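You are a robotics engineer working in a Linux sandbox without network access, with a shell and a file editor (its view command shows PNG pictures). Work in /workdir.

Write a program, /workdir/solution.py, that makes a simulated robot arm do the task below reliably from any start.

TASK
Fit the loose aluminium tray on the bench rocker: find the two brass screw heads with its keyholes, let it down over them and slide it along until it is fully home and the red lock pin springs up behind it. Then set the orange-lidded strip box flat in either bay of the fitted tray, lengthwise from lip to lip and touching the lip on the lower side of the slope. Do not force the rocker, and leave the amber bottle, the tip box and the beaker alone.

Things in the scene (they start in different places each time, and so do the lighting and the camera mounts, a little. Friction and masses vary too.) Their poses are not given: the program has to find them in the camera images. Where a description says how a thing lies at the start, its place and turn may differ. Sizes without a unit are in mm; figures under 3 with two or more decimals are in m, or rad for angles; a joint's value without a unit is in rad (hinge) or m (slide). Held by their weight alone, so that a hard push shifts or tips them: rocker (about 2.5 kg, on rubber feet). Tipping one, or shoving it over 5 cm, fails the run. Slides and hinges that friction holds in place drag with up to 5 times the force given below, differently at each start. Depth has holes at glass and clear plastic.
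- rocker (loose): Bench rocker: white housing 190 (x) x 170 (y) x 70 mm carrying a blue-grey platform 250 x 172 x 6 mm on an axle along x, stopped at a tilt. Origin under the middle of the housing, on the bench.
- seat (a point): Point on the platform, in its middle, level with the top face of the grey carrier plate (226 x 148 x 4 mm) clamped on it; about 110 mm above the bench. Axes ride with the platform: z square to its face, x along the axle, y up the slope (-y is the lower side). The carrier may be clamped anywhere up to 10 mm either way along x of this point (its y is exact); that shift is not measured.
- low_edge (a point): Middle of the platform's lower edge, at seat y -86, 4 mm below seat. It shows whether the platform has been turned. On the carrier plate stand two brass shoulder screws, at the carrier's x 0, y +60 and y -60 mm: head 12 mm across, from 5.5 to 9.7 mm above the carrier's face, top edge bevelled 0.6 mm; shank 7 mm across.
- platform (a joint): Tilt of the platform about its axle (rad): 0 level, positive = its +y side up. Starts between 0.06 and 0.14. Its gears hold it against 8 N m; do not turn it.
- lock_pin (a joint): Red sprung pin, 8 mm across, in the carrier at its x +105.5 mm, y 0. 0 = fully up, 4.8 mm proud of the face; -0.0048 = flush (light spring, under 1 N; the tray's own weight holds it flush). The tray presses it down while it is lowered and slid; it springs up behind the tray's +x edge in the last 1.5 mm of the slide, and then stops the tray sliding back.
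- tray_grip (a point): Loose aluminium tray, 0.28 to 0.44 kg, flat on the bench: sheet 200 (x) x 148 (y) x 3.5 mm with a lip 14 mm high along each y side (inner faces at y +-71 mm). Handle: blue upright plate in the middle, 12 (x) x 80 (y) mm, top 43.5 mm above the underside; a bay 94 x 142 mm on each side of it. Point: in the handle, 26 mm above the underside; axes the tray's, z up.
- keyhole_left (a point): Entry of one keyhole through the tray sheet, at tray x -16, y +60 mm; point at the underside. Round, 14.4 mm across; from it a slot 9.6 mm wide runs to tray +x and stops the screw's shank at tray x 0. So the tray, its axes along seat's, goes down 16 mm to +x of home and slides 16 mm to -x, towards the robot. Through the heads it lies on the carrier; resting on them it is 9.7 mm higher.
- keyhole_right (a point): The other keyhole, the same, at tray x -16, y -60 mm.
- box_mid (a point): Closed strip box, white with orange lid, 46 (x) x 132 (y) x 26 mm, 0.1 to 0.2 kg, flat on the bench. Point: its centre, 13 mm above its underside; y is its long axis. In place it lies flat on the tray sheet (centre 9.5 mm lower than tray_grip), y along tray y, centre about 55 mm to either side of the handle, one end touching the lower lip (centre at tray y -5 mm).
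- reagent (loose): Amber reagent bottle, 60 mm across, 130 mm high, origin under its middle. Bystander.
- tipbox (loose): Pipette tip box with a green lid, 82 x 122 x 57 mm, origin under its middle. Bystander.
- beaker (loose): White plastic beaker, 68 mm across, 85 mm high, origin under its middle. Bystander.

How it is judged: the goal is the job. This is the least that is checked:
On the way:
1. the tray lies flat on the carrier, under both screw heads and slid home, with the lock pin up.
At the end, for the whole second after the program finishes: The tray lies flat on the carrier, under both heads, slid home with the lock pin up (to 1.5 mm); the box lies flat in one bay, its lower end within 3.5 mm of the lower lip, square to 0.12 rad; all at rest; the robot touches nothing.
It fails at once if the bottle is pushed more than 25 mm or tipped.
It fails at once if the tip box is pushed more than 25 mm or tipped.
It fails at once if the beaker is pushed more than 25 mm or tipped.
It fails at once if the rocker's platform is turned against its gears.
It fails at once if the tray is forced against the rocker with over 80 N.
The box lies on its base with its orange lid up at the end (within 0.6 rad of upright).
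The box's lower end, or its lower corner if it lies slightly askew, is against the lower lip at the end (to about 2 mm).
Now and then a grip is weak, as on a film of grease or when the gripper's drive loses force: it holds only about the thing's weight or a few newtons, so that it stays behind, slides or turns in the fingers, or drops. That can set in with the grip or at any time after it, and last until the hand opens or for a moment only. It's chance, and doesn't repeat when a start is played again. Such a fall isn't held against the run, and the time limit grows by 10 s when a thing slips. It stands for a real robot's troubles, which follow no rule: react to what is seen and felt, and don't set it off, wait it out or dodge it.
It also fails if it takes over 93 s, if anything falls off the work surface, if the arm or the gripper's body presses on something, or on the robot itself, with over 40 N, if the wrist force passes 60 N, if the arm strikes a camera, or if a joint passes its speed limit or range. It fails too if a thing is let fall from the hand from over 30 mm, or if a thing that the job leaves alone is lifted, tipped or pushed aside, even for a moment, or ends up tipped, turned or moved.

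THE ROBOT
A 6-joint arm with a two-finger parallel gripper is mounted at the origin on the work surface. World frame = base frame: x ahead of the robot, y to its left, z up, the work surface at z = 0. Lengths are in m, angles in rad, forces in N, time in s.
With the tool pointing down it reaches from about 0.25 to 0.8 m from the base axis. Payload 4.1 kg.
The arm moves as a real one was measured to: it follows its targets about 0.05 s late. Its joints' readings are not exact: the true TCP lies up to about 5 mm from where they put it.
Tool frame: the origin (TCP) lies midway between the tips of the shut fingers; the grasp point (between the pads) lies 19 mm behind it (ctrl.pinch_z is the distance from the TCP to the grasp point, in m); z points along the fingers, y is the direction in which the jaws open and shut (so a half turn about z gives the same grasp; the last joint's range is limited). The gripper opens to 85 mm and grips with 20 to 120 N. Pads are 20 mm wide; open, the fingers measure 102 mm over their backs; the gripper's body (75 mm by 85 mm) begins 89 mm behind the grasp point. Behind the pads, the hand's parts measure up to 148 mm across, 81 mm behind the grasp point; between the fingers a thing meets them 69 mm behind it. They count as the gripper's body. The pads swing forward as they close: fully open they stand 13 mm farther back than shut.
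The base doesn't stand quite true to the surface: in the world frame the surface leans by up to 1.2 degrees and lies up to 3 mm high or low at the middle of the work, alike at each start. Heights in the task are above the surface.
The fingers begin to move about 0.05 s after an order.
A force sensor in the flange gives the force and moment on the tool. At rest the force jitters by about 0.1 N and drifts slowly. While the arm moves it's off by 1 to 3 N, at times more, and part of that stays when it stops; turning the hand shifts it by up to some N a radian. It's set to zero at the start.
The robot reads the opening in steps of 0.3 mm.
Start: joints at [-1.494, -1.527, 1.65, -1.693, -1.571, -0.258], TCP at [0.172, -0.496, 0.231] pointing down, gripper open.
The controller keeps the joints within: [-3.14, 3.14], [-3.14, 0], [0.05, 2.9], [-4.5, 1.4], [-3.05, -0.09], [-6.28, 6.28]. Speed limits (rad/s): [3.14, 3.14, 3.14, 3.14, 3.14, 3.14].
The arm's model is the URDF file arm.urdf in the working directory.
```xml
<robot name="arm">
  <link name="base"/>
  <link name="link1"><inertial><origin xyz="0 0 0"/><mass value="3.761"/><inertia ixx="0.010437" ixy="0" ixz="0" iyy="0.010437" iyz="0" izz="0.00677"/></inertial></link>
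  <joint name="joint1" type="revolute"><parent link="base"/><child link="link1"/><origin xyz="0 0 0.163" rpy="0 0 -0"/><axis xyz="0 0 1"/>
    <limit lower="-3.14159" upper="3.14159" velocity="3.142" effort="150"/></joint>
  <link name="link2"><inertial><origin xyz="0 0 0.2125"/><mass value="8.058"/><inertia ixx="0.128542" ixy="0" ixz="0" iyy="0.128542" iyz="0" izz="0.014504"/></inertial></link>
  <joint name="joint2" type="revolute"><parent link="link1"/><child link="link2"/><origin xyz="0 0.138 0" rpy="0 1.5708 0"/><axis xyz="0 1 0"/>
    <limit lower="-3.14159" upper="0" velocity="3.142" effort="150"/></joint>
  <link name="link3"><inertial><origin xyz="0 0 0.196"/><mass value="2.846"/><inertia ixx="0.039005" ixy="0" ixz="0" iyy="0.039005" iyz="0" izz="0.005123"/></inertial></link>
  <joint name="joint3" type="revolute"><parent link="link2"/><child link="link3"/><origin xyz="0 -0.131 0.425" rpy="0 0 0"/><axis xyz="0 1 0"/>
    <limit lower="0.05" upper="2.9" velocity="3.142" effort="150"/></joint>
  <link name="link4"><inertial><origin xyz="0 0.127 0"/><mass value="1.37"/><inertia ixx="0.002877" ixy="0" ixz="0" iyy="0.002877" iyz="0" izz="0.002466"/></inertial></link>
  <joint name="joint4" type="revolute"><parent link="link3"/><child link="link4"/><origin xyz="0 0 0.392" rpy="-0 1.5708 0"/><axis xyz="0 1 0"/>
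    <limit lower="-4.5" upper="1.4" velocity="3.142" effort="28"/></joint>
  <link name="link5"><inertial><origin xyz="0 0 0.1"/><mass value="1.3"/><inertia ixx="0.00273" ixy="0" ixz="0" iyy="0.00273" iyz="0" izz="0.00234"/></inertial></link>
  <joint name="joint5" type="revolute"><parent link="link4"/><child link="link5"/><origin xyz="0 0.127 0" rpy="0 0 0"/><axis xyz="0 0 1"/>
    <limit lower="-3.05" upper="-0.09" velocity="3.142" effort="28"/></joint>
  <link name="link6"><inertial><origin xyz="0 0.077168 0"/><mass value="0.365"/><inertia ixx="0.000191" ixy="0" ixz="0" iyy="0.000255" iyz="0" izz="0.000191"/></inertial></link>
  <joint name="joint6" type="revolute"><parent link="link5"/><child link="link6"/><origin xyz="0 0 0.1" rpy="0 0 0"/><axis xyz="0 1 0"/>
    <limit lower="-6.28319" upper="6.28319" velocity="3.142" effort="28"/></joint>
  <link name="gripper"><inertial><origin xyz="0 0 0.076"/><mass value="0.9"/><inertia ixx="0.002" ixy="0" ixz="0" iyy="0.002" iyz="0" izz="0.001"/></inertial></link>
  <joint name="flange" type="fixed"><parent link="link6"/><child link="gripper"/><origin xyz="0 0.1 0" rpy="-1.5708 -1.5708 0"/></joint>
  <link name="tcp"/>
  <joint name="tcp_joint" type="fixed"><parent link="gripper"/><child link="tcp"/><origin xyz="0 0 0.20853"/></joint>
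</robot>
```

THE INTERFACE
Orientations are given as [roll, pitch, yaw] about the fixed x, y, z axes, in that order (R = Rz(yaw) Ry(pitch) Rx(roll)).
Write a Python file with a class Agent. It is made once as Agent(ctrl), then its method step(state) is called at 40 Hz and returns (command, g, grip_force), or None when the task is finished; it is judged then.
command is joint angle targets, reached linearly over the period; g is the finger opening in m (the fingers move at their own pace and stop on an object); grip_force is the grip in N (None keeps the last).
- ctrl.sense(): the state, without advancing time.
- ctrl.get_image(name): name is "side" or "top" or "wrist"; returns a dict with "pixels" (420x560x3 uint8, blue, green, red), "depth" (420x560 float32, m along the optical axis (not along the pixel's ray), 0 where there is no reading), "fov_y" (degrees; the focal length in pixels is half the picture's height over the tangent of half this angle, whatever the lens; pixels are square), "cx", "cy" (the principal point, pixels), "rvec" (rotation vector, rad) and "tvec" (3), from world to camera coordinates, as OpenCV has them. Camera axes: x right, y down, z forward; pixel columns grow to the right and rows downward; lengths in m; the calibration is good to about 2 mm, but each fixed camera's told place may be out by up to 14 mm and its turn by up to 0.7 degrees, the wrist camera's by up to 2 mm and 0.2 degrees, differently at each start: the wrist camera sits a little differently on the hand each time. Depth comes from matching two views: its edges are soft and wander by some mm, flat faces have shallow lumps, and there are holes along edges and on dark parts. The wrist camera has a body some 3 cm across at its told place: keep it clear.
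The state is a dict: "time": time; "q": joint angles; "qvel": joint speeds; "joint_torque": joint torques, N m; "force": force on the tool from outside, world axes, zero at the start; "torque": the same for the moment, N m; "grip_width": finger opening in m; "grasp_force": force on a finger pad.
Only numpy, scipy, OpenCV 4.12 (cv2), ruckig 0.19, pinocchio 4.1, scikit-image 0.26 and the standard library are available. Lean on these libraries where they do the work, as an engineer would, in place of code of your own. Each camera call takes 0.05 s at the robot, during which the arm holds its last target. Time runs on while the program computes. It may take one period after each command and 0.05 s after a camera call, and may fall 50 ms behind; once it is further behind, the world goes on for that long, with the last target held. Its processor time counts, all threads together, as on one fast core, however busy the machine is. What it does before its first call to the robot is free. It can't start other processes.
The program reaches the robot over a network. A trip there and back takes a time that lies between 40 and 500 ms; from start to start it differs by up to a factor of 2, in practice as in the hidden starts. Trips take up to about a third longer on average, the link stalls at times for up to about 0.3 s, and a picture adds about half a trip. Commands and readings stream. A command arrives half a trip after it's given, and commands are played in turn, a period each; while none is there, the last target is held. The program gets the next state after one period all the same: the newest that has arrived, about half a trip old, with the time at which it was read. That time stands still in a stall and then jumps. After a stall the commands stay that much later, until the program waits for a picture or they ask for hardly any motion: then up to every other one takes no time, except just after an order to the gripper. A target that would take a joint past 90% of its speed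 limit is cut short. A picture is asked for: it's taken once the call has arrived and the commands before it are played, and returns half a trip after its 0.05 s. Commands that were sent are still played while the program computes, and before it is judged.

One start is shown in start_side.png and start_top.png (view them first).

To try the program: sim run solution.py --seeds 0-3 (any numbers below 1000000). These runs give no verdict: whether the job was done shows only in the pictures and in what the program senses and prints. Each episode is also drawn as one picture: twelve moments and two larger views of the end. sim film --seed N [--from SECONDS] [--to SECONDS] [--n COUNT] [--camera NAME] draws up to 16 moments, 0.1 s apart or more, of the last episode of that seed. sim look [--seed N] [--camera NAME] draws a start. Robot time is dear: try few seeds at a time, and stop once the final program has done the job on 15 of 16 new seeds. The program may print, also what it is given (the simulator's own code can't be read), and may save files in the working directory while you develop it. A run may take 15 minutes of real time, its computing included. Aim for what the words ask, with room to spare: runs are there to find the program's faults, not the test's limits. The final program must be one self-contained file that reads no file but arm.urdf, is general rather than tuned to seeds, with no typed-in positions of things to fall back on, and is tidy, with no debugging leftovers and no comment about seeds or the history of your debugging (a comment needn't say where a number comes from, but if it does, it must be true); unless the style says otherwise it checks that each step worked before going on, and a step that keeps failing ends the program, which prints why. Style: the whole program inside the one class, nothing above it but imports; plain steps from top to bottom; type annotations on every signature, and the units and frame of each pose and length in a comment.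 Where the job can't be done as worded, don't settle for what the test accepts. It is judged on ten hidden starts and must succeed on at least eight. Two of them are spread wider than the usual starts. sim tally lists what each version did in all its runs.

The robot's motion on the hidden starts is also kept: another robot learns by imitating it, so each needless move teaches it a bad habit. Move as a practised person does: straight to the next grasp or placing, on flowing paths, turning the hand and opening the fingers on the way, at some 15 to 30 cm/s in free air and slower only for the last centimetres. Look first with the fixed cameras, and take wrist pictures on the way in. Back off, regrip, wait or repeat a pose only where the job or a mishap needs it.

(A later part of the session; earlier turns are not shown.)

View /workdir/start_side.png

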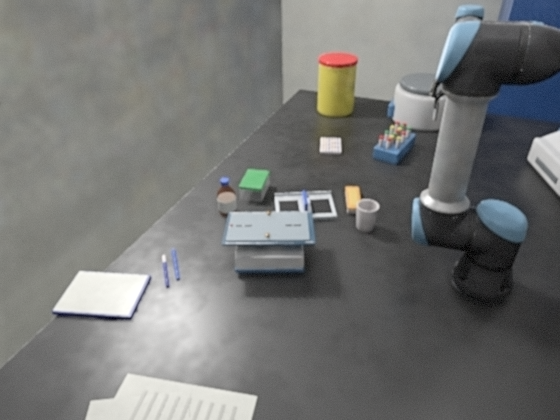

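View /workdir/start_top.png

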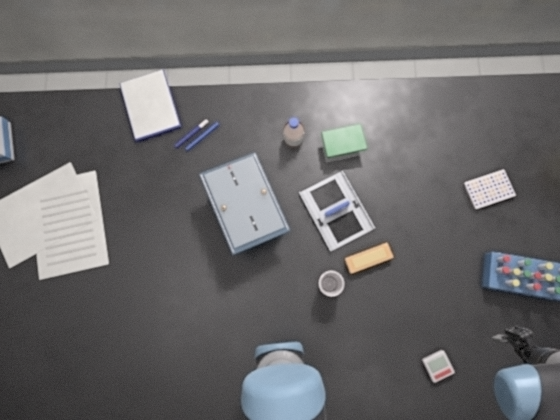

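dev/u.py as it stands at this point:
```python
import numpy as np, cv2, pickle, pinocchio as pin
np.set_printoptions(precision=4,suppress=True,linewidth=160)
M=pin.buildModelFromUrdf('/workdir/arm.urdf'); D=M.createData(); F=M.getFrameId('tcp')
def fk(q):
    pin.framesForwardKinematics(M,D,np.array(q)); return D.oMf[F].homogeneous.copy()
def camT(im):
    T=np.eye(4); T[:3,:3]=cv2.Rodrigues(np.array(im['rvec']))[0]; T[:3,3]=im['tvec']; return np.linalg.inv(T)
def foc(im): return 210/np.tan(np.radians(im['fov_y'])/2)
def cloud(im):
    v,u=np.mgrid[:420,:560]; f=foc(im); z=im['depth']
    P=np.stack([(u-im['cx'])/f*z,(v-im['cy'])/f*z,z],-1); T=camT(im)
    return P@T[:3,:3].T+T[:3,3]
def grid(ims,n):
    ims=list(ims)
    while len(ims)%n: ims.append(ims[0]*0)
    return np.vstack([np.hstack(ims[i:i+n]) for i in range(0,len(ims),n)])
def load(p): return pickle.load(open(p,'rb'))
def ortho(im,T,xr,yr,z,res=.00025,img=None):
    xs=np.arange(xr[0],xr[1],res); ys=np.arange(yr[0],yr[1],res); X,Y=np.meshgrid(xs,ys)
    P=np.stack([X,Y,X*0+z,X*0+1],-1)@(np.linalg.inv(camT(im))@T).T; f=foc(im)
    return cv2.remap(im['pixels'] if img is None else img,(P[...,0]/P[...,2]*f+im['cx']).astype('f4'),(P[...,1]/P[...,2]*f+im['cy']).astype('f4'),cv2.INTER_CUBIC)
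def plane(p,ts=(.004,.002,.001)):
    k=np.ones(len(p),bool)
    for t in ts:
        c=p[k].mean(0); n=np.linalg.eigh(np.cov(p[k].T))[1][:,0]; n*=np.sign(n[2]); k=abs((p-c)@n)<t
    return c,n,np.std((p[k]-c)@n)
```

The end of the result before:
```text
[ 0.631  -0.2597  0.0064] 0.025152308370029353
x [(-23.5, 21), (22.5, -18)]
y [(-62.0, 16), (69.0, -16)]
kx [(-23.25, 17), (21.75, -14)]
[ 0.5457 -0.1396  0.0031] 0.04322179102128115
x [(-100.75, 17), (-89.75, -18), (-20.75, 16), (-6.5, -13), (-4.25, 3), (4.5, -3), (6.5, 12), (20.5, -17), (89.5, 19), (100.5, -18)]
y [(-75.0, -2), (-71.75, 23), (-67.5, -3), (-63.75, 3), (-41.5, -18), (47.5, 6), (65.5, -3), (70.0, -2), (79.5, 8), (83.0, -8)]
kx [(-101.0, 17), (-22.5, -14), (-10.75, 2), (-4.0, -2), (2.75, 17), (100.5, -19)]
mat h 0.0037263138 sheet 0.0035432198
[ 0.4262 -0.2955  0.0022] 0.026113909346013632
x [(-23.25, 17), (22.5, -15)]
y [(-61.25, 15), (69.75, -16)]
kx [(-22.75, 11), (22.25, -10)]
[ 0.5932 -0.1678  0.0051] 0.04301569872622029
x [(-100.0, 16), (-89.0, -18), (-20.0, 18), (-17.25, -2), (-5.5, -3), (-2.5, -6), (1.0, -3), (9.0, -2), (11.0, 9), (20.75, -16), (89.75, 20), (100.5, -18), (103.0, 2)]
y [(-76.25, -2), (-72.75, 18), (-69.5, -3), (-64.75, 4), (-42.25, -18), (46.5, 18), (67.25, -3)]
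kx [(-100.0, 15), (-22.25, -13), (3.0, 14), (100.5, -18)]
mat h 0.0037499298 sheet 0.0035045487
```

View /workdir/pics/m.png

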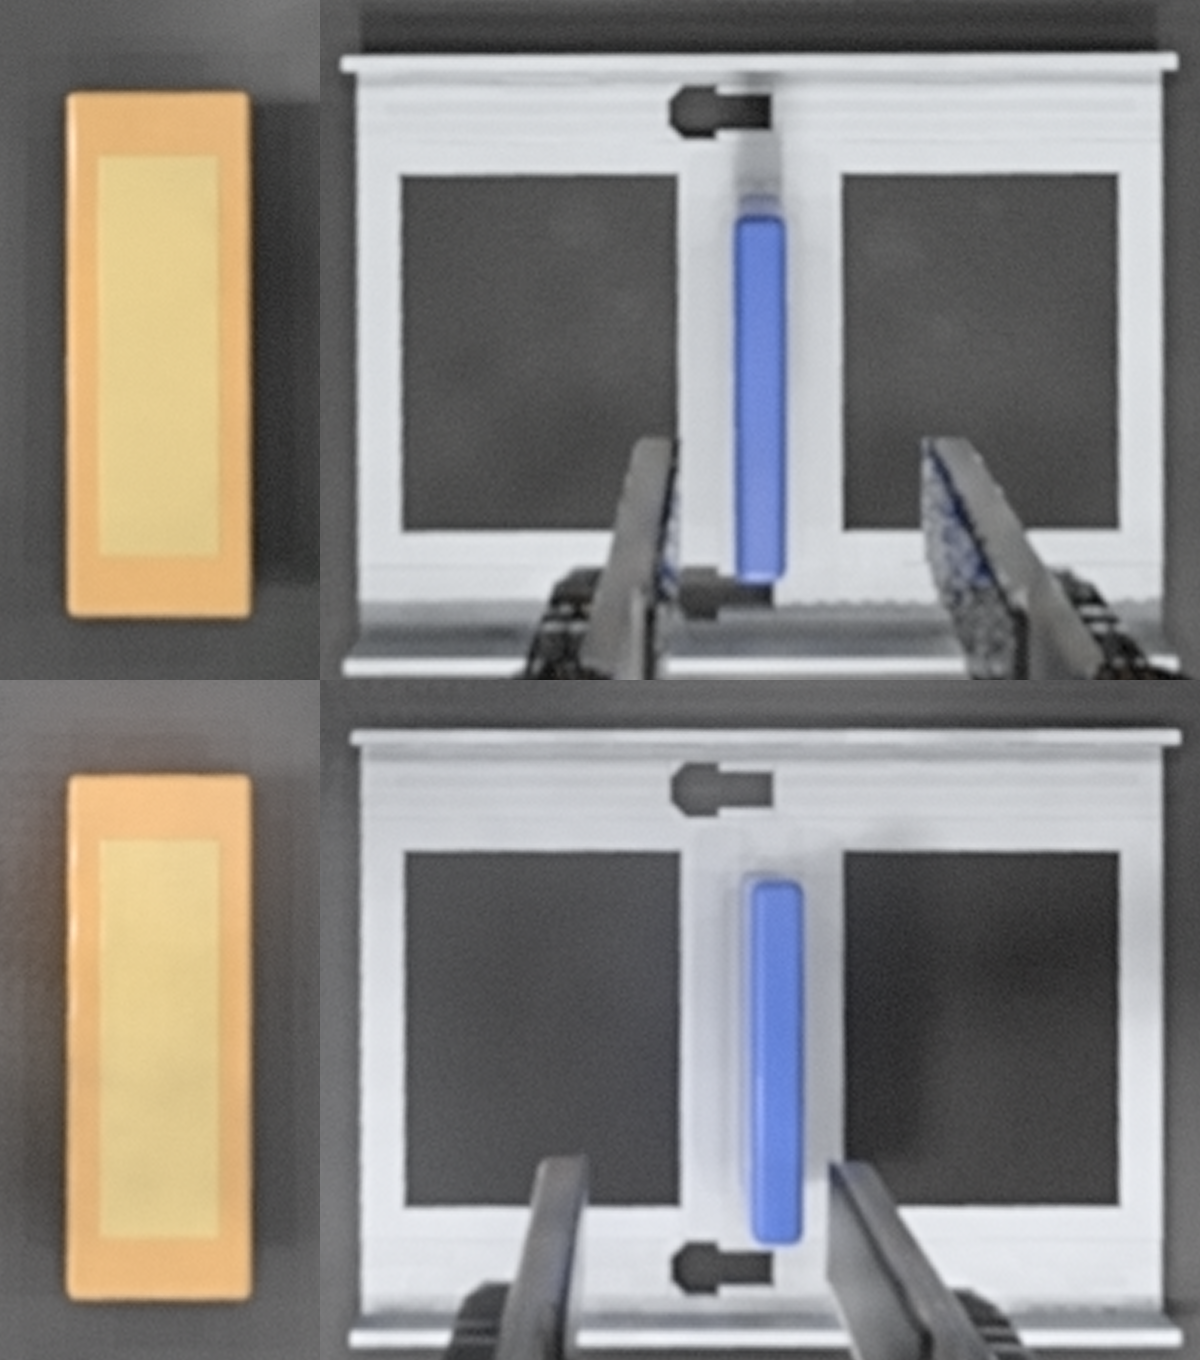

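```bash
cd /workdir/dev; python -c "
from u import *
for h in (91393,91518):
    pics,log=load(f'../data/ex1_{h}.pkl')
    t=np.array([s['time'] for s,q in log]); print('dt hist',np.unique(np.diff(t).round(3),return_counts=True))
    for i in range(1,len(log),1):
        s,q=log[i]
        if (h==91393 and 100<i<150) or (h==91518 and 112<i<175 and i%2): print(i,round(s['time'],3),fk(q)[:3,3],fk(s['q'])[:3,3],s['force'].round(1),round(s['grip_width'],4))
"
```

```text
dt hist (array([0.   , 0.008, 0.017, 0.025, 0.033, 0.042, 0.075, 0.225, 0.233, 0.242, 0.25 , 0.267]), array([  2,  10,  80, 183,  87,   6,   1,   1,   1,   3,   1,   1]))
101 2.775 [ 0.6403 -0.2611  0.18  ] [ 0.636  -0.2632  0.1805] [ 6.1 -7.7 -1. ] 0.0849
102 2.783 [ 0.6404 -0.261   0.18  ] [ 0.6363 -0.263   0.1804] [ 6.5 -7.7 -1.2] 0.0849
103 2.817 [ 0.6405 -0.261   0.18  ] [ 0.6377 -0.2624  0.1802] [ 6.  -8.  -0.3] 0.0849
104 2.842 [ 0.6405 -0.261   0.18  ] [ 0.6385 -0.262   0.1801] [ 5.9 -8.3 -0.4] 0.0849
105 2.875 [ 0.6405 -0.261   0.18  ] [ 0.6393 -0.2616  0.1801] [ 5.9 -8.3 -0.5] 0.0849
106 2.892 [ 0.6405 -0.261   0.18  ] [ 0.6396 -0.2614  0.18  ] [ 5.9 -8.5 -0.2] 0.0849
107 2.917 [ 0.6405 -0.261   0.18  ] [ 0.64   -0.2612  0.18  ] [ 6.2 -7.9 -0.4] 0.0849
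108 2.933 [ 0.6405 -0.261   0.18  ] [ 0.6402 -0.2611  0.18  ] [ 6.2 -7.9 -0.4] 0.0849
109 2.967 [ 0.6405 -0.261   0.18  ] [ 0.6404 -0.261   0.1799] [ 6.  -7.9  0.1] 0.0849
110 2.992 [ 0.6405 -0.261   0.18  ] [ 0.6405 -0.261   0.1799] [ 5.9 -8.1 -0.4] 0.0849
111 3.017 [ 0.6405 -0.261   0.18  ] [ 0.6406 -0.2609  0.1799] [ 5.8 -8.3 -0.1] 0.0849
112 3.258 [ 0.6405 -0.261   0.1798] [ 0.6405 -0.261   0.18  ] [ 6.  -8.  -0.4] 0.0849
113 3.275 [ 0.6405 -0.261   0.1787] [ 0.6405 -0.261   0.18  ] [ 6.  -8.  -0.5] 0.0849
114 3.3 [ 0.6405 -0.261   0.1761] [ 0.6405 -0.261   0.18  ] [ 6.  -8.1 -0.4] 0.0849
115 3.325 [ 0.6405 -0.261   0.1717] [ 0.6405 -0.261   0.18  ] [ 6.  -8.1 -0.4] 0.0849
116 3.358 [ 0.6405 -0.261   0.1656] [ 0.6405 -0.261   0.18  ] [ 5.9 -8.1 -0.4] 0.0849
117 3.383 [ 0.6405 -0.261   0.158 ] [ 0.6406 -0.261   0.18  ] [ 5.9 -8.1 -0.2] 0.0849
118 3.4 [ 0.6405 -0.261   0.1493] [ 0.6406 -0.261   0.1798] [ 5.8 -8.1  0.7] 0.0849
119 3.425 [ 0.6405 -0.261   0.14  ] [ 0.6407 -0.2611  0.179 ] [ 5.6 -8.2  1.8] 0.0849
120 3.45 [ 0.6405 -0.261   0.1307] [ 0.6409 -0.2612  0.1772] [ 5.4 -8.1  3.6] 0.0849
121 3.483 [ 0.6405 -0.261   0.122 ] [ 0.6411 -0.2614  0.1724] [ 5.6 -7.4  3.5] 0.0849
122 3.5 [ 0.6405 -0.261   0.1144] [ 0.6412 -0.2614  0.1688] [ 6.2 -7.6  3. ] 0.0849
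123 3.533 [ 0.6405 -0.261   0.1083] [ 0.6413 -0.2614  0.1593] [ 6.4 -7.8  1.4] 0.0849
124 3.558 [ 0.6405 -0.261   0.1039] [ 0.6412 -0.2614  0.1507] [ 6.4 -9.5  1.1] 0.0849
125 3.575 [ 0.6405 -0.261   0.1013] [ 0.6411 -0.2613  0.1446] [ 6.  -8.4  0.5] 0.0849
126 3.608 [ 0.6405 -0.261   0.1002] [ 0.6409 -0.2612  0.132 ] [ 5.6 -7.9 -2.6] 0.0849
127 3.617 [ 0.6405 -0.261   0.1   ] [ 0.6408 -0.2611  0.129 ] [ 5.3 -8.6 -2.4] 0.0849
128 3.65 [ 0.6405 -0.261   0.1   ] [ 0.6404 -0.2609  0.1175] [ 5.1 -7.8 -3.2] 0.0849
129 3.683 [ 0.6405 -0.261   0.1   ] [ 0.6401 -0.2607  0.1084] [ 5.8 -8.1 -3.5] 0.0849
130 3.7 [ 0.6405 -0.261   0.1   ] [ 0.6399 -0.2606  0.105 ] [ 5.6 -8.3 -3.8] 0.0849
131 3.733 [ 0.6405 -0.261   0.1   ] [ 0.6398 -0.2605  0.1005] [ 5.8 -7.9 -3.9] 0.0849
132 3.758 [ 0.6405 -0.261   0.1   ] [ 0.6398 -0.2605  0.099 ] [ 5.7 -8.  -2.7] 0.0849
133 3.775 [ 0.6405 -0.261   0.1   ] [ 0.6399 -0.2606  0.0988] [ 5.7 -8.3 -1.7] 0.0849
134 4.008 [ 0.6405 -0.261   0.1   ] [ 0.6405 -0.261   0.1   ] [ 5.6 -8.  -0.2] 0.0849
135 4.033 [ 0.6405 -0.261   0.1   ] [ 0.6405 -0.261   0.1   ] [ 5.4 -8.  -0.1] 0.0849
136 4.058 [ 0.6405 -0.2609  0.1   ] [ 0.6405 -0.261   0.1   ] [ 5.5 -8.1 -0.1] 0.0849
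137 4.092 [ 0.6404 -0.2609  0.1001] [ 0.6405 -0.261   0.1   ] [ 5.5 -7.9 -0.2] 0.0849
138 4.108 [ 0.6403 -0.2607  0.1002] [ 0.6405 -0.261   0.1   ] [ 5.5 -8.  -0.2] 0.0849
139 4.133 [ 0.6402 -0.2605  0.1003] [ 0.6405 -0.261   0.1   ] [ 5.6 -8.4  0. ] 0.0849
140 4.158 [ 0.64   -0.2603  0.1005] [ 0.6405 -0.261   0.1   ] [ 5.6 -8.4 -0.3] 0.0825
141 4.183 [ 0.6398 -0.26    0.1007] [ 0.6405 -0.261   0.1   ] [ 5.6 -8.3 -0.7] 0.079
142 4.208 [ 0.6395 -0.2596  0.1009] [ 0.6405 -0.2609  0.1   ] [ 5.8 -8.2 -0.5] 0.0754
143 4.242 [ 0.6391 -0.2591  0.1012] [ 0.6404 -0.2608  0.1001] [ 5.8 -8.4 -0.2] 0.0703
144 4.267 [ 0.6387 -0.2585  0.1016] [ 0.6402 -0.2606  0.1002] [ 6.1 -8.5 -0.5] 0.0665
145 4.283 [ 0.6382 -0.2578  0.1021] [ 0.6401 -0.2605  0.1003] [ 6.  -8.3 -0.8] 0.0641
146 4.317 [ 0.6376 -0.257   0.1026] [ 0.6398 -0.2601  0.1005] [ 5.9 -8.  -1. ] 0.059
147 4.342 [ 0.6369 -0.2561  0.1031] [ 0.6396 -0.2597  0.1008] [ 5.5 -8.4 -1.2] 0.0554
148 4.358 [ 0.6362 -0.2551  0.1038] [ 0.6393 -0.2594  0.1009] [ 5.5 -8.1 -1.2] 0.0527
149 4.392 [ 0.6354 -0.254   0.1045] [ 0.6389 -0.2588  0.1013] [ 5.6 -8.2 -1. ] 0.048
dt hist (array([0.   , 0.008, 0.017, 0.025, 0.033, 0.042, 0.067, 0.258, 0.267, 0.275, 0.283]), array([  1,   8,  61, 188,  55,  10,   1,   1,   2,   2,   2]))
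113 3.575 [ 0.4777 -0.2252  0.1299] [ 0.439  -0.2552  0.1108] [-5.5 -1.2 -1. ] 0.0408
115 3.625 [ 0.4914 -0.2145  0.1366] [ 0.4489 -0.2476  0.1157] [-4.9 -1.6 -1.8] 0.0399
117 3.667 [ 0.5052 -0.2037  0.1434] [ 0.4583 -0.2403  0.1204] [-5.5 -1.  -0.9] 0.0399
119 3.725 [ 0.5189 -0.1931  0.1501] [ 0.473  -0.2289  0.1276] [-3.9 -0.3 -1.3] 0.0399
121 3.775 [ 0.5319 -0.183   0.1565] [ 0.4865 -0.2184  0.1342] [-4.1 -0.5 -0.4] 0.0399
123 3.817 [ 0.5438 -0.1738  0.1623] [ 0.498  -0.2094  0.1399] [-3.2 -0.6 -0.7] 0.0399
125 3.875 [ 0.5542 -0.1656  0.1674] [ 0.5139 -0.1972  0.1477] [-0.3  2.8  0.3] 0.0399
127 3.925 [ 0.5629 -0.1588  0.1717] [ 0.5256 -0.188   0.1534] [-5.2 -1.1 -1.5] 0.0399
129 3.975 [ 0.5698 -0.1535  0.1751] [ 0.5377 -0.1785  0.1594] [-4.6 -0.2 -1.3] 0.0399
131 4.025 [ 0.5747 -0.1496  0.1775] [ 0.549  -0.1697  0.1649] [-4.5 -0.1 -0.2] 0.0399
133 4.075 [ 0.5778 -0.1472  0.179 ] [ 0.5587 -0.1622  0.1697] [-3.   0.7  0. ] 0.0399
135 4.125 [ 0.5794 -0.146   0.1798] [ 0.5666 -0.156   0.1735] [-3.  -0.6  0.5] 0.0399
137 4.175 [ 0.5798 -0.1457  0.18  ] [ 0.5725 -0.1513  0.1764] [-2.6 -0.1  0.6] 0.0399
139 4.225 [ 0.5798 -0.1457  0.18  ] [ 0.5766 -0.1482  0.1784] [-2.6 -0.4 -0.2] 0.0399
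141 4.275 [ 0.5798 -0.1457  0.18  ] [ 0.5789 -0.1464  0.1795] [-2.8 -0.1  0.3] 0.0399
143 4.317 [ 0.5798 -0.1457  0.18  ] [ 0.5797 -0.1457  0.1799] [-3.2 -0.3  0.2] 0.0399
145 4.617 [ 0.5798 -0.1457  0.1798] [ 0.5798 -0.1457  0.18  ] [-4.1 -0.7 -0.4] 0.0399
147 4.658 [ 0.5798 -0.1457  0.1761] [ 0.5798 -0.1457  0.18  ] [-4.1 -0.7 -0.5] 0.0399
149 4.717 [ 0.5798 -0.1457  0.1656] [ 0.5798 -0.1457  0.18  ] [-4.2 -0.5 -0.4] 0.0399
151 4.758 [ 0.5798 -0.1457  0.1493] [ 0.5798 -0.1457  0.1799] [-4.  -0.7  0. ] 0.0399
153 4.817 [ 0.5798 -0.1457  0.1307] [ 0.5801 -0.1458  0.1779] [-3.6 -0.6  2.9] 0.0399
155 4.85 [ 0.5798 -0.1457  0.1144] [ 0.5804 -0.1459  0.1737] [-2.9 -1.   4.3] 0.0399
157 4.917 [ 0.5798 -0.1457  0.1039] [ 0.5806 -0.146   0.1564] [-3.9 -0.5  2. ] 0.0399
159 4.967 [ 0.5798 -0.1457  0.1002] [ 0.58   -0.1458  0.1396] [-4.3 -1.8  1.3] 0.0399
161 5.017 [ 0.5798 -0.1457  0.1   ] [ 0.58   -0.1457  0.1229] [-3.3 -1.2  0.3] 0.0399
163 5.067 [ 0.5798 -0.1457  0.1   ] [ 0.5794 -0.1455  0.1087] [-4.  -1.1 -3.1] 0.0399
165 5.117 [ 0.5798 -0.1457  0.1   ] [ 0.579  -0.1453  0.1008] [-3.5 -0.5 -2.7] 0.0399
167 5.417 [ 0.5798 -0.1457  0.1001] [ 0.5798 -0.1457  0.1   ] [-3.3 -0.2  0.4] 0.0399
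169 5.467 [ 0.5798 -0.1457  0.1022] [ 0.5798 -0.1457  0.1   ] [-3.6 -0.1  0.5] 0.0399
171 5.508 [ 0.5798 -0.1457  0.1087] [ 0.5798 -0.1457  0.1   ] [-3.4 -0.3  0.4] 0.0399
173 5.558 [ 0.5798 -0.1457  0.1203] [ 0.5798 -0.1457  0.1   ] [-3.2 -0.3  0.3] 0.0399
```

```bash
cd /workdir; cat > solution.py <<'E'
from collections.abc import Generator, Iterator, Sequence
from types import SimpleNamespace
from typing import Any

import cv2
import numpy as np
import pinocchio as pin
from ruckig import InputParameter, Ruckig, Trajectory
from scipy import ndimage
from scipy.optimize import least_squares
from scipy.spatial.transform import Rotation, Slerp


class Agent:
    PERIOD = 0.025
    TOOL_DOWN = np.array([[0.0, -1, 0, 0], [-1, 0, 0, 0], [0, 0, -1, 0], [0, 0, 0, 1]])
    GREY = (1 / 3, 1 / 3, 1 / 3)
    WARM = (-1.0, 0.0, 1.0)

    def __init__(self, ctrl: Any) -> None:
        self.ctrl = ctrl
        self.arm = pin.buildModelFromUrdf("arm.urdf")
        self.arm_data = self.arm.createData()
        self.tcp_frame = self.arm.getFrameId("tcp")
        self.tray_model = self.make_tray_model()
        self.carrier_model = self.make_carrier_model()
        self.box_model = self.make_box_model()
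        self.opening, self.grip = 0.085, 60.0
        self.steps = self.job()

    def step(self, state):
        self.state = state
        try:
            next(self.steps)
        except StopIteration:
            return None
        return self.q, self.opening, self.grip

    def job(self):
        yield

    # ---- motion
    def fk(self, q):
        pin.framesForwardKinematics(self.arm, self.arm_data, np.asarray(q))
        return self.arm_data.oMf[self.tcp_frame].homogeneous.copy()

    def ik(self, goal, q):
        for _ in range(20):
            error = pin.log6(np.linalg.inv(self.fk(q)) @ goal).vector
            if np.linalg.norm(error) < 1e-6:
                break
            q = q + np.linalg.solve(pin.computeFrameJacobian(self.arm, self.arm_data, q, self.tcp_frame), error)
        return q

    def profile(self, length, speed, creep, creep_speed):
        legs = [(length - creep, creep_speed, speed), (length, 0.0, creep_speed)] if creep else [(length, 0.0, speed)]
        request, run, time = InputParameter(1), [], self.PERIOD
        request.max_acceleration, request.max_jerk = [0.8], [5.0]
        for end, end_speed, top_speed in legs:
            request.target_position, request.target_velocity, request.max_velocity = [end], [end_speed], [max(top_speed, end_speed)]
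            leg = Trajectory(1)
            Ruckig(1).calculate(request, leg)
            while time < leg.duration:
                run.append(leg.at_time(time)[0][0])
                time += self.PERIOD
            time -= leg.duration
            request.current_position, request.current_velocity = [end], [end_speed]
        return np.array(run + [length])

    def path(self, goal, via=(), speed=0.28, turn=(0.0, 0.0), creep=0.0, creep_speed=0.0):
        start = self.fk(self.q)
        corners = [start[:3, 3], *via, goal[:3, 3]]
        points, u = [corners[0]], np.linspace(0, 1, 40)[:, None]
        for i in range(1, len(corners) - 1):
            before, corner, after = points[-1], corners[i], corners[i + 1]
            room = np.linalg.norm(after - corner) / (1 if i == len(corners) - 2 else 2)
            a = corner + self.unit(before - corner) * min(0.06, np.linalg.norm(before - corner))
            b = corner + self.unit(after - corner) * min(0.06, room)
            points.extend((1 - u) ** 2 * a + 2 * u * (1 - u) * corner + u**2 * b)
        points = np.array(points + [corners[-1]])
        along = np.r_[0, np.cumsum(np.linalg.norm(np.diff(points, axis=0), axis=1) + 1e-9)]
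        ends = Rotation.from_matrix([start[:3, :3], goal[:3, :3]])
        first, last = turn[0], max(along[-1] - turn[1], turn[0] + 1e-6)
        speed = min(speed, 1.0 * (last - first) / ((ends[0].inv() * ends[1]).magnitude() + 1e-9))
        run = self.profile(along[-1], speed, creep, creep_speed)
        share = np.clip((run - first) / (last - first), 0, 1)
        poses = np.tile(np.eye(4), (len(run), 1, 1))
        poses[:, :3, :3] = Slerp([0, 1], ends)(share**2 * (3 - 2 * share)).as_matrix()
        poses[:, :3, 3] = np.column_stack([np.interp(run, along, c) for c in points.T])
        return poses

    def follow(self, poses):
        for pose in poses:
            self.q = self.ik(pose, self.q)
            yield

    # ---- geometry
    @staticmethod
    def unit(v):
        return v / (np.linalg.norm(v, axis=-1, keepdims=True) + 1e-12)

    @staticmethod
    def shift(x, y, z):
        pose = np.eye(4)
        pose[:3, 3] = x, y, z
        return pose

    @staticmethod
    def apply(pose, points):
        return points @ pose[:3, :3].T + pose[:3, 3]

    def frame(self, origin, y, z):
        x = self.unit(np.cross(y, z))
        pose = self.shift(*origin)
        pose[:3, :3] = np.column_stack([x, np.cross(z, x), z])
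        return pose

    @staticmethod
    def plane(points, tolerance):
        near = points
        for limit in tolerance * np.array([4, 2, 1.5, 1, 1]):
            middle = near.mean(axis=0)
            normal = np.linalg.eigh(np.cov(near.T))[1][:, 0]
            gap = np.abs((points - middle) @ normal)
            near = points[gap <= max(limit, np.median(gap))]
        return middle, normal * np.sign(normal[2])

    # ---- models
    @staticmethod
    def line(a, b, fading, colour):
        count = max(3, int(np.linalg.norm(np.subtract(b, a)) / 0.004))
        return np.column_stack([np.linspace(a, b, count), np.tile([*fading, 0, *colour], (count, 1))])

    @staticmethod
    def ring(centre, radius, sign, colour):
        angle = np.linspace(0, 2 * np.pi, 24, endpoint=False)
        out = np.column_stack([np.cos(angle), np.sin(angle), 0 * angle])
        return np.column_stack([centre + radius * out, sign * out, np.tile(colour, (len(out), 1))])

    @staticmethod
    def patch(xs, ys, z, pitch=0.005):
        x, y = np.meshgrid(np.arange(xs[0], xs[1] + 1e-6, pitch), np.arange(ys[0], ys[1] + 1e-6, pitch))
        return np.column_stack([x.ravel(), y.ravel(), np.full(x.size, z)])

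    def outline(self, x, half, z, sign, colour):
        w, l = half
        return np.vstack(
            [self.line((x + s * w, 0.004 - l, z), (x + s * w, l - 0.004, z), (s * sign, 0), colour) for s in (-1, 1)]
            + [self.line((x + 0.004 - w, s * l, z), (x + w - 0.004, s * l, z), (0, s * sign), colour) for s in (-1, 1)])

    def make_tray_model(self):
        edges = [self.outline(x, (0.035, 0.045), 0.0037, -1, self.GREY) for x in (-0.055, 0.055)]
        faces = [self.patch(xs, (-0.06, 0.06), 0.0036) for xs in ((-0.093, -0.028), (0.028, 0.093))]
        return SimpleNamespace(edges=np.vstack(edges), faces=np.vstack(faces))

    def make_carrier_model(self):
        edges = [self.outline(0, (0.113, 0.074), 0, 1, self.GREY)]
        for s in (-1, 1):
            edges += [self.line((-0.1, s * 0.08 + d * 0.001, -0.004), (0.1, s * 0.08 + d * 0.001, -0.004), (0, d), self.GREY) for d in (-1, 1)]
            edges += [self.outline(s * 0.07, (0.022, 0.0043), 0, -1, self.GREY), self.ring((0, s * 0.06, 0.009), 0.006, 1, self.WARM)]
        faces = [self.patch((-0.108, 0.108), (-0.068, 0.068), 0, 0.004)] + [self.patch((-0.108, 0.108), (y, y), -0.004, 0.002) for y in (-0.08, 0.08)]
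        return SimpleNamespace(edges=np.vstack(edges), faces=np.vstack(faces))

    def make_box_model(self):
        return SimpleNamespace(edges=self.outline(0, (0.023, 0.066), 0.026, 1, self.WARM), faces=self.patch((-0.018, 0.018), (-0.06, 0.06), 0.026, 0.004))

    # ---- vision
    def look(self, name):
        picture = self.ctrl.get_image(name)
        self.state = self.ctrl.sense()
        to_camera = self.shift(*picture["tvec"])
        to_camera[:3, :3] = Rotation.from_rotvec(picture["rvec"]).as_matrix()
        depth = picture["depth"]
        focal = depth.shape[0] / 2 / np.tan(np.radians(picture["fov_y"]) / 2)
        lens = np.array([[focal, 0, picture["cx"]], [0, focal, picture["cy"]], [0, 0, 1]])
        row, column = np.indices(depth.shape)
        z = np.where(depth > 0, depth, np.nan)
        local = np.dstack([(column - picture["cx"]) / focal * z, (row - picture["cy"]) / focal * z, z])
        camera = np.linalg.inv(to_camera)
        return SimpleNamespace(
            camera=camera, projection=lens @ to_camera[:3], focal=focal, tcp=self.fk(self.state["q"]),
            cloud=self.apply(camera, local.reshape(-1, 3)).reshape(local.shape),
            nearest=cv2.erode(np.where(depth > 0, depth, 9).astype(np.float32), np.ones((5, 5), np.uint8)),
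            light=(picture["pixels"].astype(np.float32) / 255) ** 2,
            hsv=cv2.cvtColor(picture["pixels"], cv2.COLOR_BGR2HSV))

    def sample(self, view, image, points, smooth=False):
        pixel = self.apply(view.projection, points.reshape(-1, 3)).reshape(len(points), -1, 3)
        where = (pixel[..., :2] / pixel[..., 2:]).astype(np.float32)
        values = cv2.remap(image, where, None, cv2.INTER_CUBIC if smooth else cv2.INTER_NEAREST, borderValue=(np.nan,) * 3)
        return values.reshape(points.shape[:-1] + image.shape[2:])

    def unhidden(self, view, points, margin):
        return self.sample(view, view.nearest, points) > self.apply(view.projection, points)[..., 2] - margin

    def fit(self, view, model, pose, reach):
        eye = view.camera[:3, 3]
        pixel = np.linalg.norm(pose[:3, 3] - eye) / view.focal
        while True:
            reach = max(reach, 2.5 * pixel)
            spots, fading = self.apply(pose, model.edges[:, :3]), model.edges[:, 3:6] @ pose[:3, :3].T
            offsets = np.arange(-reach - pixel, reach + 1.01 * pixel, pixel / 2)
            probes = spots[:, None] + offsets[:, None] * fading[:, None]
            profile = np.einsum("nkc,nc->nk", self.sample(view, view.light, probes, True), model.edges[:, 6:])
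            drop = np.nan_to_num(-ndimage.gaussian_filter1d(profile, 1.5, axis=1, order=1, mode="nearest"))
            drop[~self.unhidden(view, probes, 0.008 + reach)] = 0
            best = 1 + drop[:, 1:-1].argmax(axis=1)
            left, peak, right = (drop[np.arange(len(best)), best + i] for i in (-1, 0, 1))
            visible = self.unhidden(view, spots, 0.008 + reach)
            found = visible & (peak > 0.004) & (peak >= np.maximum(left, right)) & (np.minimum(left, right) > 0)
            offset = offsets[best] + pixel / 4 * (left - right) / np.minimum(left - 2 * peak + right, -1e-9)
            sight = spots + offset[:, None] * fading - eye
            across = self.unit(np.cross(sight, np.cross(fading, pose[:3, 2])))
            faces = self.apply(pose, model.faces)
            rise = (self.sample(view, view.cloud, faces) - faces) @ pose[:3, 2]
            level = np.abs(rise) < reach + 0.001
            points = np.vstack([spots[found], faces[level]]) - pose[:3, 3]
            normals = np.vstack([across[found], np.tile(pose[:3, 2], (level.sum(), 1))])
            gaps = np.r_[np.sum(across * (eye - spots), axis=1)[found], rise[level]]
            weights = np.r_[np.full(found.sum(), 2 / pixel), np.full(level.sum(), 0.7 / pixel)]
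            rows = np.vstack([np.hstack([normals, np.cross(points, normals)]) * weights[:, None], np.diag([100] * 3 + [10] * 3)])
            target = np.r_[gaps * weights, np.zeros(6)]
            change = least_squares(lambda x: rows @ x - target, np.zeros(6), lambda x: rows.copy(), loss="cauchy", f_scale=reach / pixel / 2.5, x_scale="jac", ftol=1e-4).x
            pose = self.frame(pose[:3, 3] + change[:3], *(Rotation.from_rotvec(change[3:]).as_matrix() @ pose[:3, 1:3]).T)
            if reach <= 2.5 * pixel:
                misfit = np.abs(rows @ change - target)[:-6]
                self.dbg = (spots, offset, found, visible, faces, rise, level, pixel)
                agree = np.sum(misfit[:found.sum()] < 2)
                return pose, agree / max(visible.sum(), 30)
            reach /= 2

    def blobs(self, view, mask, area):
        labels, count = ndimage.label(mask)
        sizes = np.bincount(labels.ravel())
        for label in 1 + np.argsort(-sizes[1:])[:8]:
            points = view.cloud[labels == label]
            if len(points) > 10 and len(points) * (np.linalg.norm(points[0] - view.camera[:3, 3]) / view.focal) ** 2 > area:
                yield points

    def lay_out(self, points, normal):
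        axes = self.frame(np.zeros(3), np.array([0, 1.0, 0]), normal)[:3, :3]
        local = points @ axes
        corners = cv2.boxPoints(cv2.minAreaRect(local[:, :2].astype(np.float32))).astype(float)
        short, long = sorted((corners[1] - corners[0], corners[2] - corners[1]), key=np.linalg.norm)
        middle = axes @ np.r_[corners.mean(axis=0), np.median(local[:, 2])]
        return self.frame(middle, axes @ np.r_[long, 0], normal), np.linalg.norm([short, long], axis=1)

    def heights(self, view):
        reach = np.hypot(view.cloud[..., 0], view.cloud[..., 1])
        return np.where((reach > 0.22) & (reach < 0.85) & (view.cloud[..., 0] > 0), (view.cloud - self.bench[0]) @ self.bench[1], np.nan)

    def find_bench(self, view):
        points = view.cloud[::3, ::3].reshape(-1, 3)
        return self.plane(points[(np.abs(points[:, 2]) < 0.03) & (points[:, 0] > 0.2) & (np.hypot(*points[:, :2].T) < 0.8)], 0.004)

    def find_carrier(self, view):
        height = self.heights(view)
        for points in self.blobs(view, (height > 0.085) & (height < 0.135), 0.02):
            middle, normal = self.plane(points, 0.004)
            pose, size = self.lay_out(points[np.abs((points - middle) @ normal) < 0.008], normal)
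            if np.abs(size - (0.172, 0.25)).max() < 0.03:
                uphill = pose[:3, 0] * np.sign(pose[:3, 0] @ self.bench[1])
                pose, score = self.fit(view, self.carrier_model, self.frame(pose[:3, 3], uphill, normal), 0.016)
                print('carrier',score)
                return pose

    def find_tray(self, view):
        hue, saturation, value = cv2.split(view.hsv)
        blue = (hue > 106) & (hue < 128) & (saturation > 55) & (value > 50) & (self.heights(view) > 0.02)
        for points in self.blobs(view, blue, 0.0002):
            middle = np.median(points, axis=0)
            around = view.cloud[(np.linalg.norm(view.cloud - middle, axis=2) < 0.075) & ~blue]
            if len(around) < 100:
                continue
            sheet, normal = self.plane(around, 0.003)
            pose, size = self.lay_out(points, normal)
            pose = pose @ self.shift(0, 0, (sheet - pose[:3, 3]) @ normal - 0.0036)
            pose, score = self.fit(view, self.tray_model, pose, 0.014)
            entries = self.apply(pose, np.array([[(x, y, 0.002) for y in (-0.06, 0.06)] for x in (-0.016, 0.016)]))
            shade = self.sample(view, view.light, entries).mean(axis=2)
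            both = self.unhidden(view, entries, 0.016).all(axis=0)
            print('tray',score,size,shade.ravel(),both)
            if score > 0.6 and both.any():
                return pose if (shade[1] - shade[0])[both].sum() > 0 else pose @ np.diag([-1, -1, 1, 1])

    def find_box(self, view):
        hue, saturation, value = cv2.split(view.hsv)
        orange = (hue > 7) & (hue < 30) & (saturation > 55) & (value > 50) & (self.heights(view) > 0.012)
        for points in self.blobs(view, orange, 0.002):
            middle, normal = self.plane(points, 0.002)
            pose, size = self.lay_out(points, normal)
            pose, score = self.fit(view, self.box_model, pose @ self.shift(0, 0, -0.026), 0.01)
            print('box',score,size)
            if score > 0.6:
                return pose
E
cat >> dev/u.py <<'E'
import sys,os,time; sys.path.insert(0,'/workdir'); os.chdir('/workdir')
from scipy.spatial.transform import Rotation as Rot
class Fake:
    pinch_z=.0188
    def get_image(s,n): return s.im
    def sense(s): return s.im.get('st',{'q':np.array([-1.494,-1.527,1.65,-1.693,-1.571,-.258]),'time':0})
def agent():
    import solution; return solution.Agent(Fake())
def view(a,im): a.ctrl.im=im; return a.look('wrist')
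def pp(T): return 'None' if T is None else '%8.2f %8.2f %8.2f |%8.1f %8.1f %8.1f'%(*(T[:3,3]*1e3),*(Rot.from_matrix(T[:3,:3]).as_euler('xyz')*1e3))
inv=np.linalg.inv
E
cat > dev/t1.py <<'E'
from u import *
a=agent()
for i in range(8):
    t=time.process_time(); v=view(a,load(f'data/start{i}.pkl')['top']); a.bench=a.find_bench(v); t1=time.process_time()
    print(i,pp(a.find_carrier(v))); print(i,pp(a.find_tray(v))); print(i,pp(a.find_box(v)),t1-t,time.process_time()-t)
for h in (91393,91518):
    pics,log=load(f'data/ex1_{h}.pkl'); v=view(a,pics[0]); a.bench=a.find_bench(v); top=dict(rocker=a.find_carrier(v),blue=a.find_tray(v),orange=a.find_box(v))
    for im in pics[1:]:
        t=time.process_time();v=view(a,im); T=dict(rocker=a.find_carrier,blue=a.find_tray,orange=a.find_box)[im['tag']](v); print(im['tag'],pp(T),'  corr',pp(inv(top[im['tag']])@T),round(time.process_time()-t,3))
        sp,off,f,vis,_,rise,lev,px=a.dbg; E=dict(rocker=a.carrier_model,blue=a.tray_model,orange=a.box_model)[im['tag']].edges
        if im['tag']=='blue': Tw=T
        if im['tag']=='rocker': print('   predicted err',pp(inv(T)@Tw@inv(top['blue'])@top['rocker']))
        key=np.c_[E[:,3:5],np.sum(E[:,:3]*E[:,3:6],1)].round(4); s=''
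        for k in np.unique(key,axis=0):
            m=(key==k).all(1)&f
            if m.sum()>2: s+=' [%d,%d,%.0f]%.2f'%(k[0],k[1],k[2]*1e3,np.median(off[m])*1e3)
        print('    ',s)
E
cd dev; OMP_NUM_THREADS=1 python t1.py
```

```text
carrier 0.6987179487179487
0   592.96   155.25   112.77 |   125.3    -11.8   -397.9
tray 0.2857142857142857 [0.0549 0.1959] [0.0262 0.0312 0.3032 0.261 ] [False False]
tray 0.9854014598540146 [0.013  0.0765] [0.5397 0.6526 0.0427 0.0604] [ True  True]
0   549.12  -135.69     2.37 |     8.3    -13.5    428.3
box 1.0 [0.0523 0.1354]
0   637.55  -255.72     3.37 |    12.4    -63.7  -1168.2 0.8967082260000001 1.095198239
carrier 0.655982905982906
1   437.66   289.38   104.48 |    86.4    -14.4    359.3
tray 1.0 [0.0204 0.0736] [0.1129 0.0827 0.7087 0.6934] [ True  True]
1   580.36  -144.25    -7.71 |    -0.9     -2.0   -473.4
box 1.0 [0.0487 0.1354]
1   415.33  -268.39   -10.37 |    10.9     11.4   -683.5 0.2938112789999998 0.3791701829999998
carrier 0.7371794871794872
2   559.02   229.33   120.64 |   112.7    -20.1   -331.5
tray 0.2441860465116279 [0.0896 0.2424] [0.0365 0.0884 0.1498 0.5152] [False False]
tray 0.9928571428571429 [0.0134 0.0734] [0.605  0.638  0.034  0.0199] [ True  True]
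2   475.41    -1.04     8.65 |    12.2    -19.9    156.1
box 1.0 [0.0528 0.1338]
2   601.43  -310.46    11.76 |    -2.7     13.8   -309.4 0.19907526499999983 0.3074202819999998
carrier 0.6730769230769231
3   456.70   278.73   110.58 |    53.3    -12.7     65.1
tray 0.19444444444444445 [0.0555 0.0558] [0.0298 0.0773 0.0135 0.194 ] [ True  True]
tray 0.9834710743801653 [0.0128 0.0745] [0.0254 0.0529 0.5948 0.5094] [ True  True]
3   529.06  -196.50     5.77 |   -15.4     -1.9   -387.9
box 1.0 [0.0491 0.1365]
3   456.31  -431.92     7.48 |   -15.1    -35.7  -2012.1 0.146675396 0.2540010989999999
carrier 0.75
4   530.72   330.62   100.01 |   115.7     -9.8   -345.3
tray 0.16176470588235295 [0.0384 0.0847] [0.334  0.3307 0.3199 0.6173] [False False]
tray 1.0 [0.0181 0.0697] [0.4764 0.659  0.0511 0.069 ] [ True  True]
4   609.49    18.85    -9.44 |     1.1    -14.3     34.8
box 1.0 [0.0537 0.1367]
4   577.47  -329.11    -8.18 |    -3.6     15.5  -1479.8 0.21258814400000015 0.32186783399999985
carrier 0.6923076923076923
5   547.54   146.94   104.28 |    61.6    -11.5   -181.2
tray 0.3333333333333333 [0.0574 0.0685] [0.2301 0.4554 0.0517 0.0385] [False False]
tray 0.9844961240310077 [0.0146 0.0792] [0.6359 0.5909 0.0196 0.036 ] [ True  True]
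5   650.73  -193.76    -3.55 |   -10.2    -15.5    489.0
box 1.0 [0.052  0.1381]
5   447.24  -446.48    -5.75 |    25.3    -29.6  -2610.5 0.42603956399999987 0.5444616880000002
carrier 0.7414529914529915
6   546.68   215.10   114.34 |   132.0    -10.8    -92.9
tray 0.22077922077922077 [0.0545 0.0969] [0.074  0.1102 0.2892 0.0625] [ True  True]
tray 0.23333333333333334 [0.0533 0.0821] [0.3477 0.3142 0.0612 0.3506] [False False]
tray 0.9541984732824428 [0.0127 0.0696] [0.0511 0.0572 0.515  0.534 ] [ True  True]
6   526.71  -100.28     7.04 |     0.3    -19.4   -370.1
box 1.0 [0.0507 0.1384]
6   398.65  -211.67     6.36 |    22.6     39.8  -2129.6 0.2341142500000002 0.3704456340000002
carrier 0.7585470085470085
7   543.53   138.13   102.35 |    95.7    -19.2   -213.7
tray 0.21568627450980393 [0.0841 0.2349] [0.0254 0.2984 0.1607 0.1256] [ True False]
tray 0.9921875 [0.0146 0.073 ] [0.0697 0.0712 0.6978 0.7   ] [ True  True]
7   521.03  -105.72    -8.15 |     1.2    -26.8    -24.0
box 1.0 [0.0489 0.1338]
7   404.58  -299.36    -9.77 |    31.6    -61.4  -1941.9 0.04293027100000035 0.16393067100000014
carrier 0.6987179487179487
tray 0.2857142857142857 [0.0549 0.1959] [0.0262 0.0312 0.3032 0.261 ] [False False]
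tray 0.9854014598540146 [0.013  0.0765] [0.5397 0.6526 0.0427 0.0604] [ True  True]
box 1.0 [0.0523 0.1354]
box 1.0 [0.049  0.1381]
orange   634.97  -258.25     5.61 |    17.4    -18.9  -1169.1   corr     1.46    -3.34     2.19 |     5.0     44.7     -1.5 0.041
      [-1,0,23]-0.34 [0,-1,66]-0.37 [0,1,66]-0.69 [1,0,23]-0.34
box 0.7375 [0.0495 0.1403]
orange   634.89  -258.10     5.82 |    18.5    -18.6  -1168.0   corr     1.30    -3.34     2.41 |     6.1     45.0     -0.4 0.048
      [-1,0,23]-0.42 [0,-1,66]-0.22 [0,1,66]-1.08 [1,0,23]-0.45
tray 0.9924242424242424 [0.0115 0.0857] [0.7132 0.74   0.0881 0.1246] [ True  True]
blue   544.72  -136.79     3.00 |   -16.2    -21.6    422.0   corr    -4.44     0.83     0.68 |   -24.6     -8.2     -6.2 0.055
      [-1,0,-90]0.24 [-1,0,20]0.47 [0,-1,-45]0.23 [0,1,-45]0.44 [1,0,-90]0.30 [1,0,20]0.36
tray 1.0 [0.0126 0.0893] [0.6805 0.7199 0.0797 0.1146] [ True  True]
blue   544.39  -136.85     3.11 |   -16.1    -20.7    421.6   corr    -4.77     0.91     0.80 |   -24.5     -7.3     -6.6 0.063
      [-1,0,-90]0.12 [-1,0,20]0.32 [0,-1,-45]0.16 [0,1,-45]0.34 [1,0,-90]0.23 [1,0,20]0.31
carrier 0.7898550724637681
rocker   586.18   154.24   113.69 |   133.7    -25.4   -400.9   corr    -5.85    -3.40     1.42 |     8.4    -13.9     -1.3 0.379
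   predicted err     1.38     1.69    -5.36 |   -19.7     -9.7     -2.6
      [-1,0,-92]-0.52 [-1,0,48]-0.41 [-1,0,113]-0.17 [0,-1,-79]-0.58 [0,-1,-4]0.09 [0,-1,74]-0.31 [0,-1,81]1.57 [0,1,-79]-0.58 [0,1,-4]-0.07 [0,1,74]-0.04 [0,1,81]1.60 [1,0,-92]-0.23 [1,0,48]-0.01 [1,0,113]-0.11
carrier 0.6859296482412061
rocker   585.69   154.07   113.75 |   133.5    -25.6   -401.1   corr    -6.23    -3.75     1.53 |     8.1    -14.1     -1.5 0.111
   predicted err     1.76     2.03    -5.48 |   -19.5     -9.4     -2.3
      [-1,0,-92]-0.50 [-1,0,48]-0.48 [-1,0,113]-0.32 [0,-1,-79]-1.05 [0,-1,-4]-0.18 [0,-1,74]-0.48 [0,-1,81]1.20 [0,1,-79]-0.70 [0,1,-4]-0.04 [0,1,74]-0.12 [0,1,81]1.53 [1,0,-92]-0.48 [1,0,48]0.09 [1,0,113]-0.28
carrier 0.6422018348623854
rocker   584.98   153.47   113.69 |   133.0    -25.7   -401.8   corr    -6.66    -4.57     1.59 |     7.6    -14.3     -2.2 0.135
   predicted err     2.19     2.86    -5.55 |   -18.9     -9.2     -1.7
      [-1,0,-92]-0.65 [-1,0,48]-0.43 [-1,0,113]-0.50 [0,-1,-79]-1.63 [0,-1,-4]-0.77 [0,-1,74]-1.10 [0,-1,81]0.46 [0,1,-79]-0.16 [0,1,-4]0.59 [0,1,74]0.29 [0,1,81]1.79 [1,0,-92]-0.52 [1,0,48]0.03 [1,0,113]-0.24
carrier 0.655982905982906
tray 1.0 [0.0204 0.0736] [0.1129 0.0827 0.7087 0.6934] [ True  True]
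box 1.0 [0.0487 0.1354]
box 0.8875 [0.0571 0.1458]
orange   429.32  -291.73     2.55 |     8.1    -22.3   -700.2   corr    25.43    -9.12    13.31 |    -2.6    -33.9    -16.4 0.043
      [-1,0,23]-0.35 [0,-1,66]-0.21 [0,1,66]-1.32 [1,0,23]-0.33
box 0.8875 [0.0617 0.148 ]
orange   428.89  -291.44     2.28 |     8.1    -11.2   -700.6   corr    24.92    -9.17    13.04 |    -2.6    -22.8    -16.8 0.046
      [-1,0,23]-0.37 [0,-1,66]-0.17 [0,1,66]-1.32 [1,0,23]-0.40
tray 0.9928571428571429 [0.0143 0.0889] [0.1664 0.1378 0.6527 0.7973] [ True  True]
blue   594.91  -166.08     5.40 |     5.9    -23.8   -485.9   corr    22.93   -12.81    13.05 |     6.8    -21.8    -12.5 0.062
      [-1,0,-90]0.63 [-1,0,20]0.30 [0,-1,-45]0.54 [0,1,-45]0.47 [1,0,-90]0.63 [1,0,20]0.26
tray 0.9609375 [0.015  0.0875] [0.185  0.1043 0.6464 0.5631] [ True False]
blue   594.60  -165.90     5.09 |     5.7    -23.1   -486.3   corr    22.58   -12.79    12.74 |     6.6    -21.1    -12.9 0.06
      [-1,0,-90]0.46 [-1,0,20]0.19 [0,-1,-45]0.56 [0,1,-45]0.25 [1,0,-90]0.55 [1,0,20]0.16
carrier 0.8069767441860465
rocker   452.21   272.42   112.16 |    78.4    -23.0    344.8   corr     7.77   -20.26     9.35 |    -8.2     -9.8    -13.6 0.123
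   predicted err     1.86    -3.26     0.57 |    -3.1    -10.2      2.8
      [-1,0,-92]-0.16 [-1,0,48]-0.66 [-1,0,113]-0.68 [0,-1,-79]-0.40 [0,-1,-4]0.04 [0,-1,74]-0.63 [0,-1,81]1.08 [0,1,-79]-0.35 [0,1,-4]-0.13 [0,1,74]-0.31 [0,1,81]1.39 [1,0,-92]0.02 [1,0,48]-0.28 [1,0,113]-0.67
carrier 0.5798525798525799
rocker   451.56   271.71   111.88 |    78.1    -23.2    345.6   corr     6.91   -20.71     9.12 |    -8.5    -10.0    -12.9 0.112
   predicted err     2.72    -2.80     0.80 |    -2.8    -10.1      2.0
      [-1,0,-92]-0.80 [-1,0,48]-1.18 [-1,0,113]-1.33 [0,-1,-79]-1.07 [0,-1,-4]-0.43 [0,-1,74]-1.11 [0,-1,81]0.43 [0,1,-79]-0.19 [0,1,-4]0.31 [0,1,74]-0.13 [0,1,81]1.53 [1,0,-92]0.58 [1,0,48]0.19 [1,0,113]-0.22
carrier 0.5703125
rocker   451.43   271.44   111.73 |    78.4    -23.2    345.2   corr     6.68   -20.94     8.99 |    -8.2    -10.0    -13.2 0.215
   predicted err     2.94    -2.57     0.93 |    -3.1    -10.1      2.4
      [-1,0,-92]-0.87 [-1,0,48]-1.28 [-1,0,113]-1.42 [0,-1,-79]-1.32 [0,-1,-4]-0.60 [0,-1,74]-1.20 [0,-1,81]0.20 [0,1,-79]-0.17 [0,1,-4]0.31 [0,1,74]-0.13 [0,1,81]1.47 [1,0,-92]0.45 [1,0,48]0.30 [1,0,113]-0.27
```

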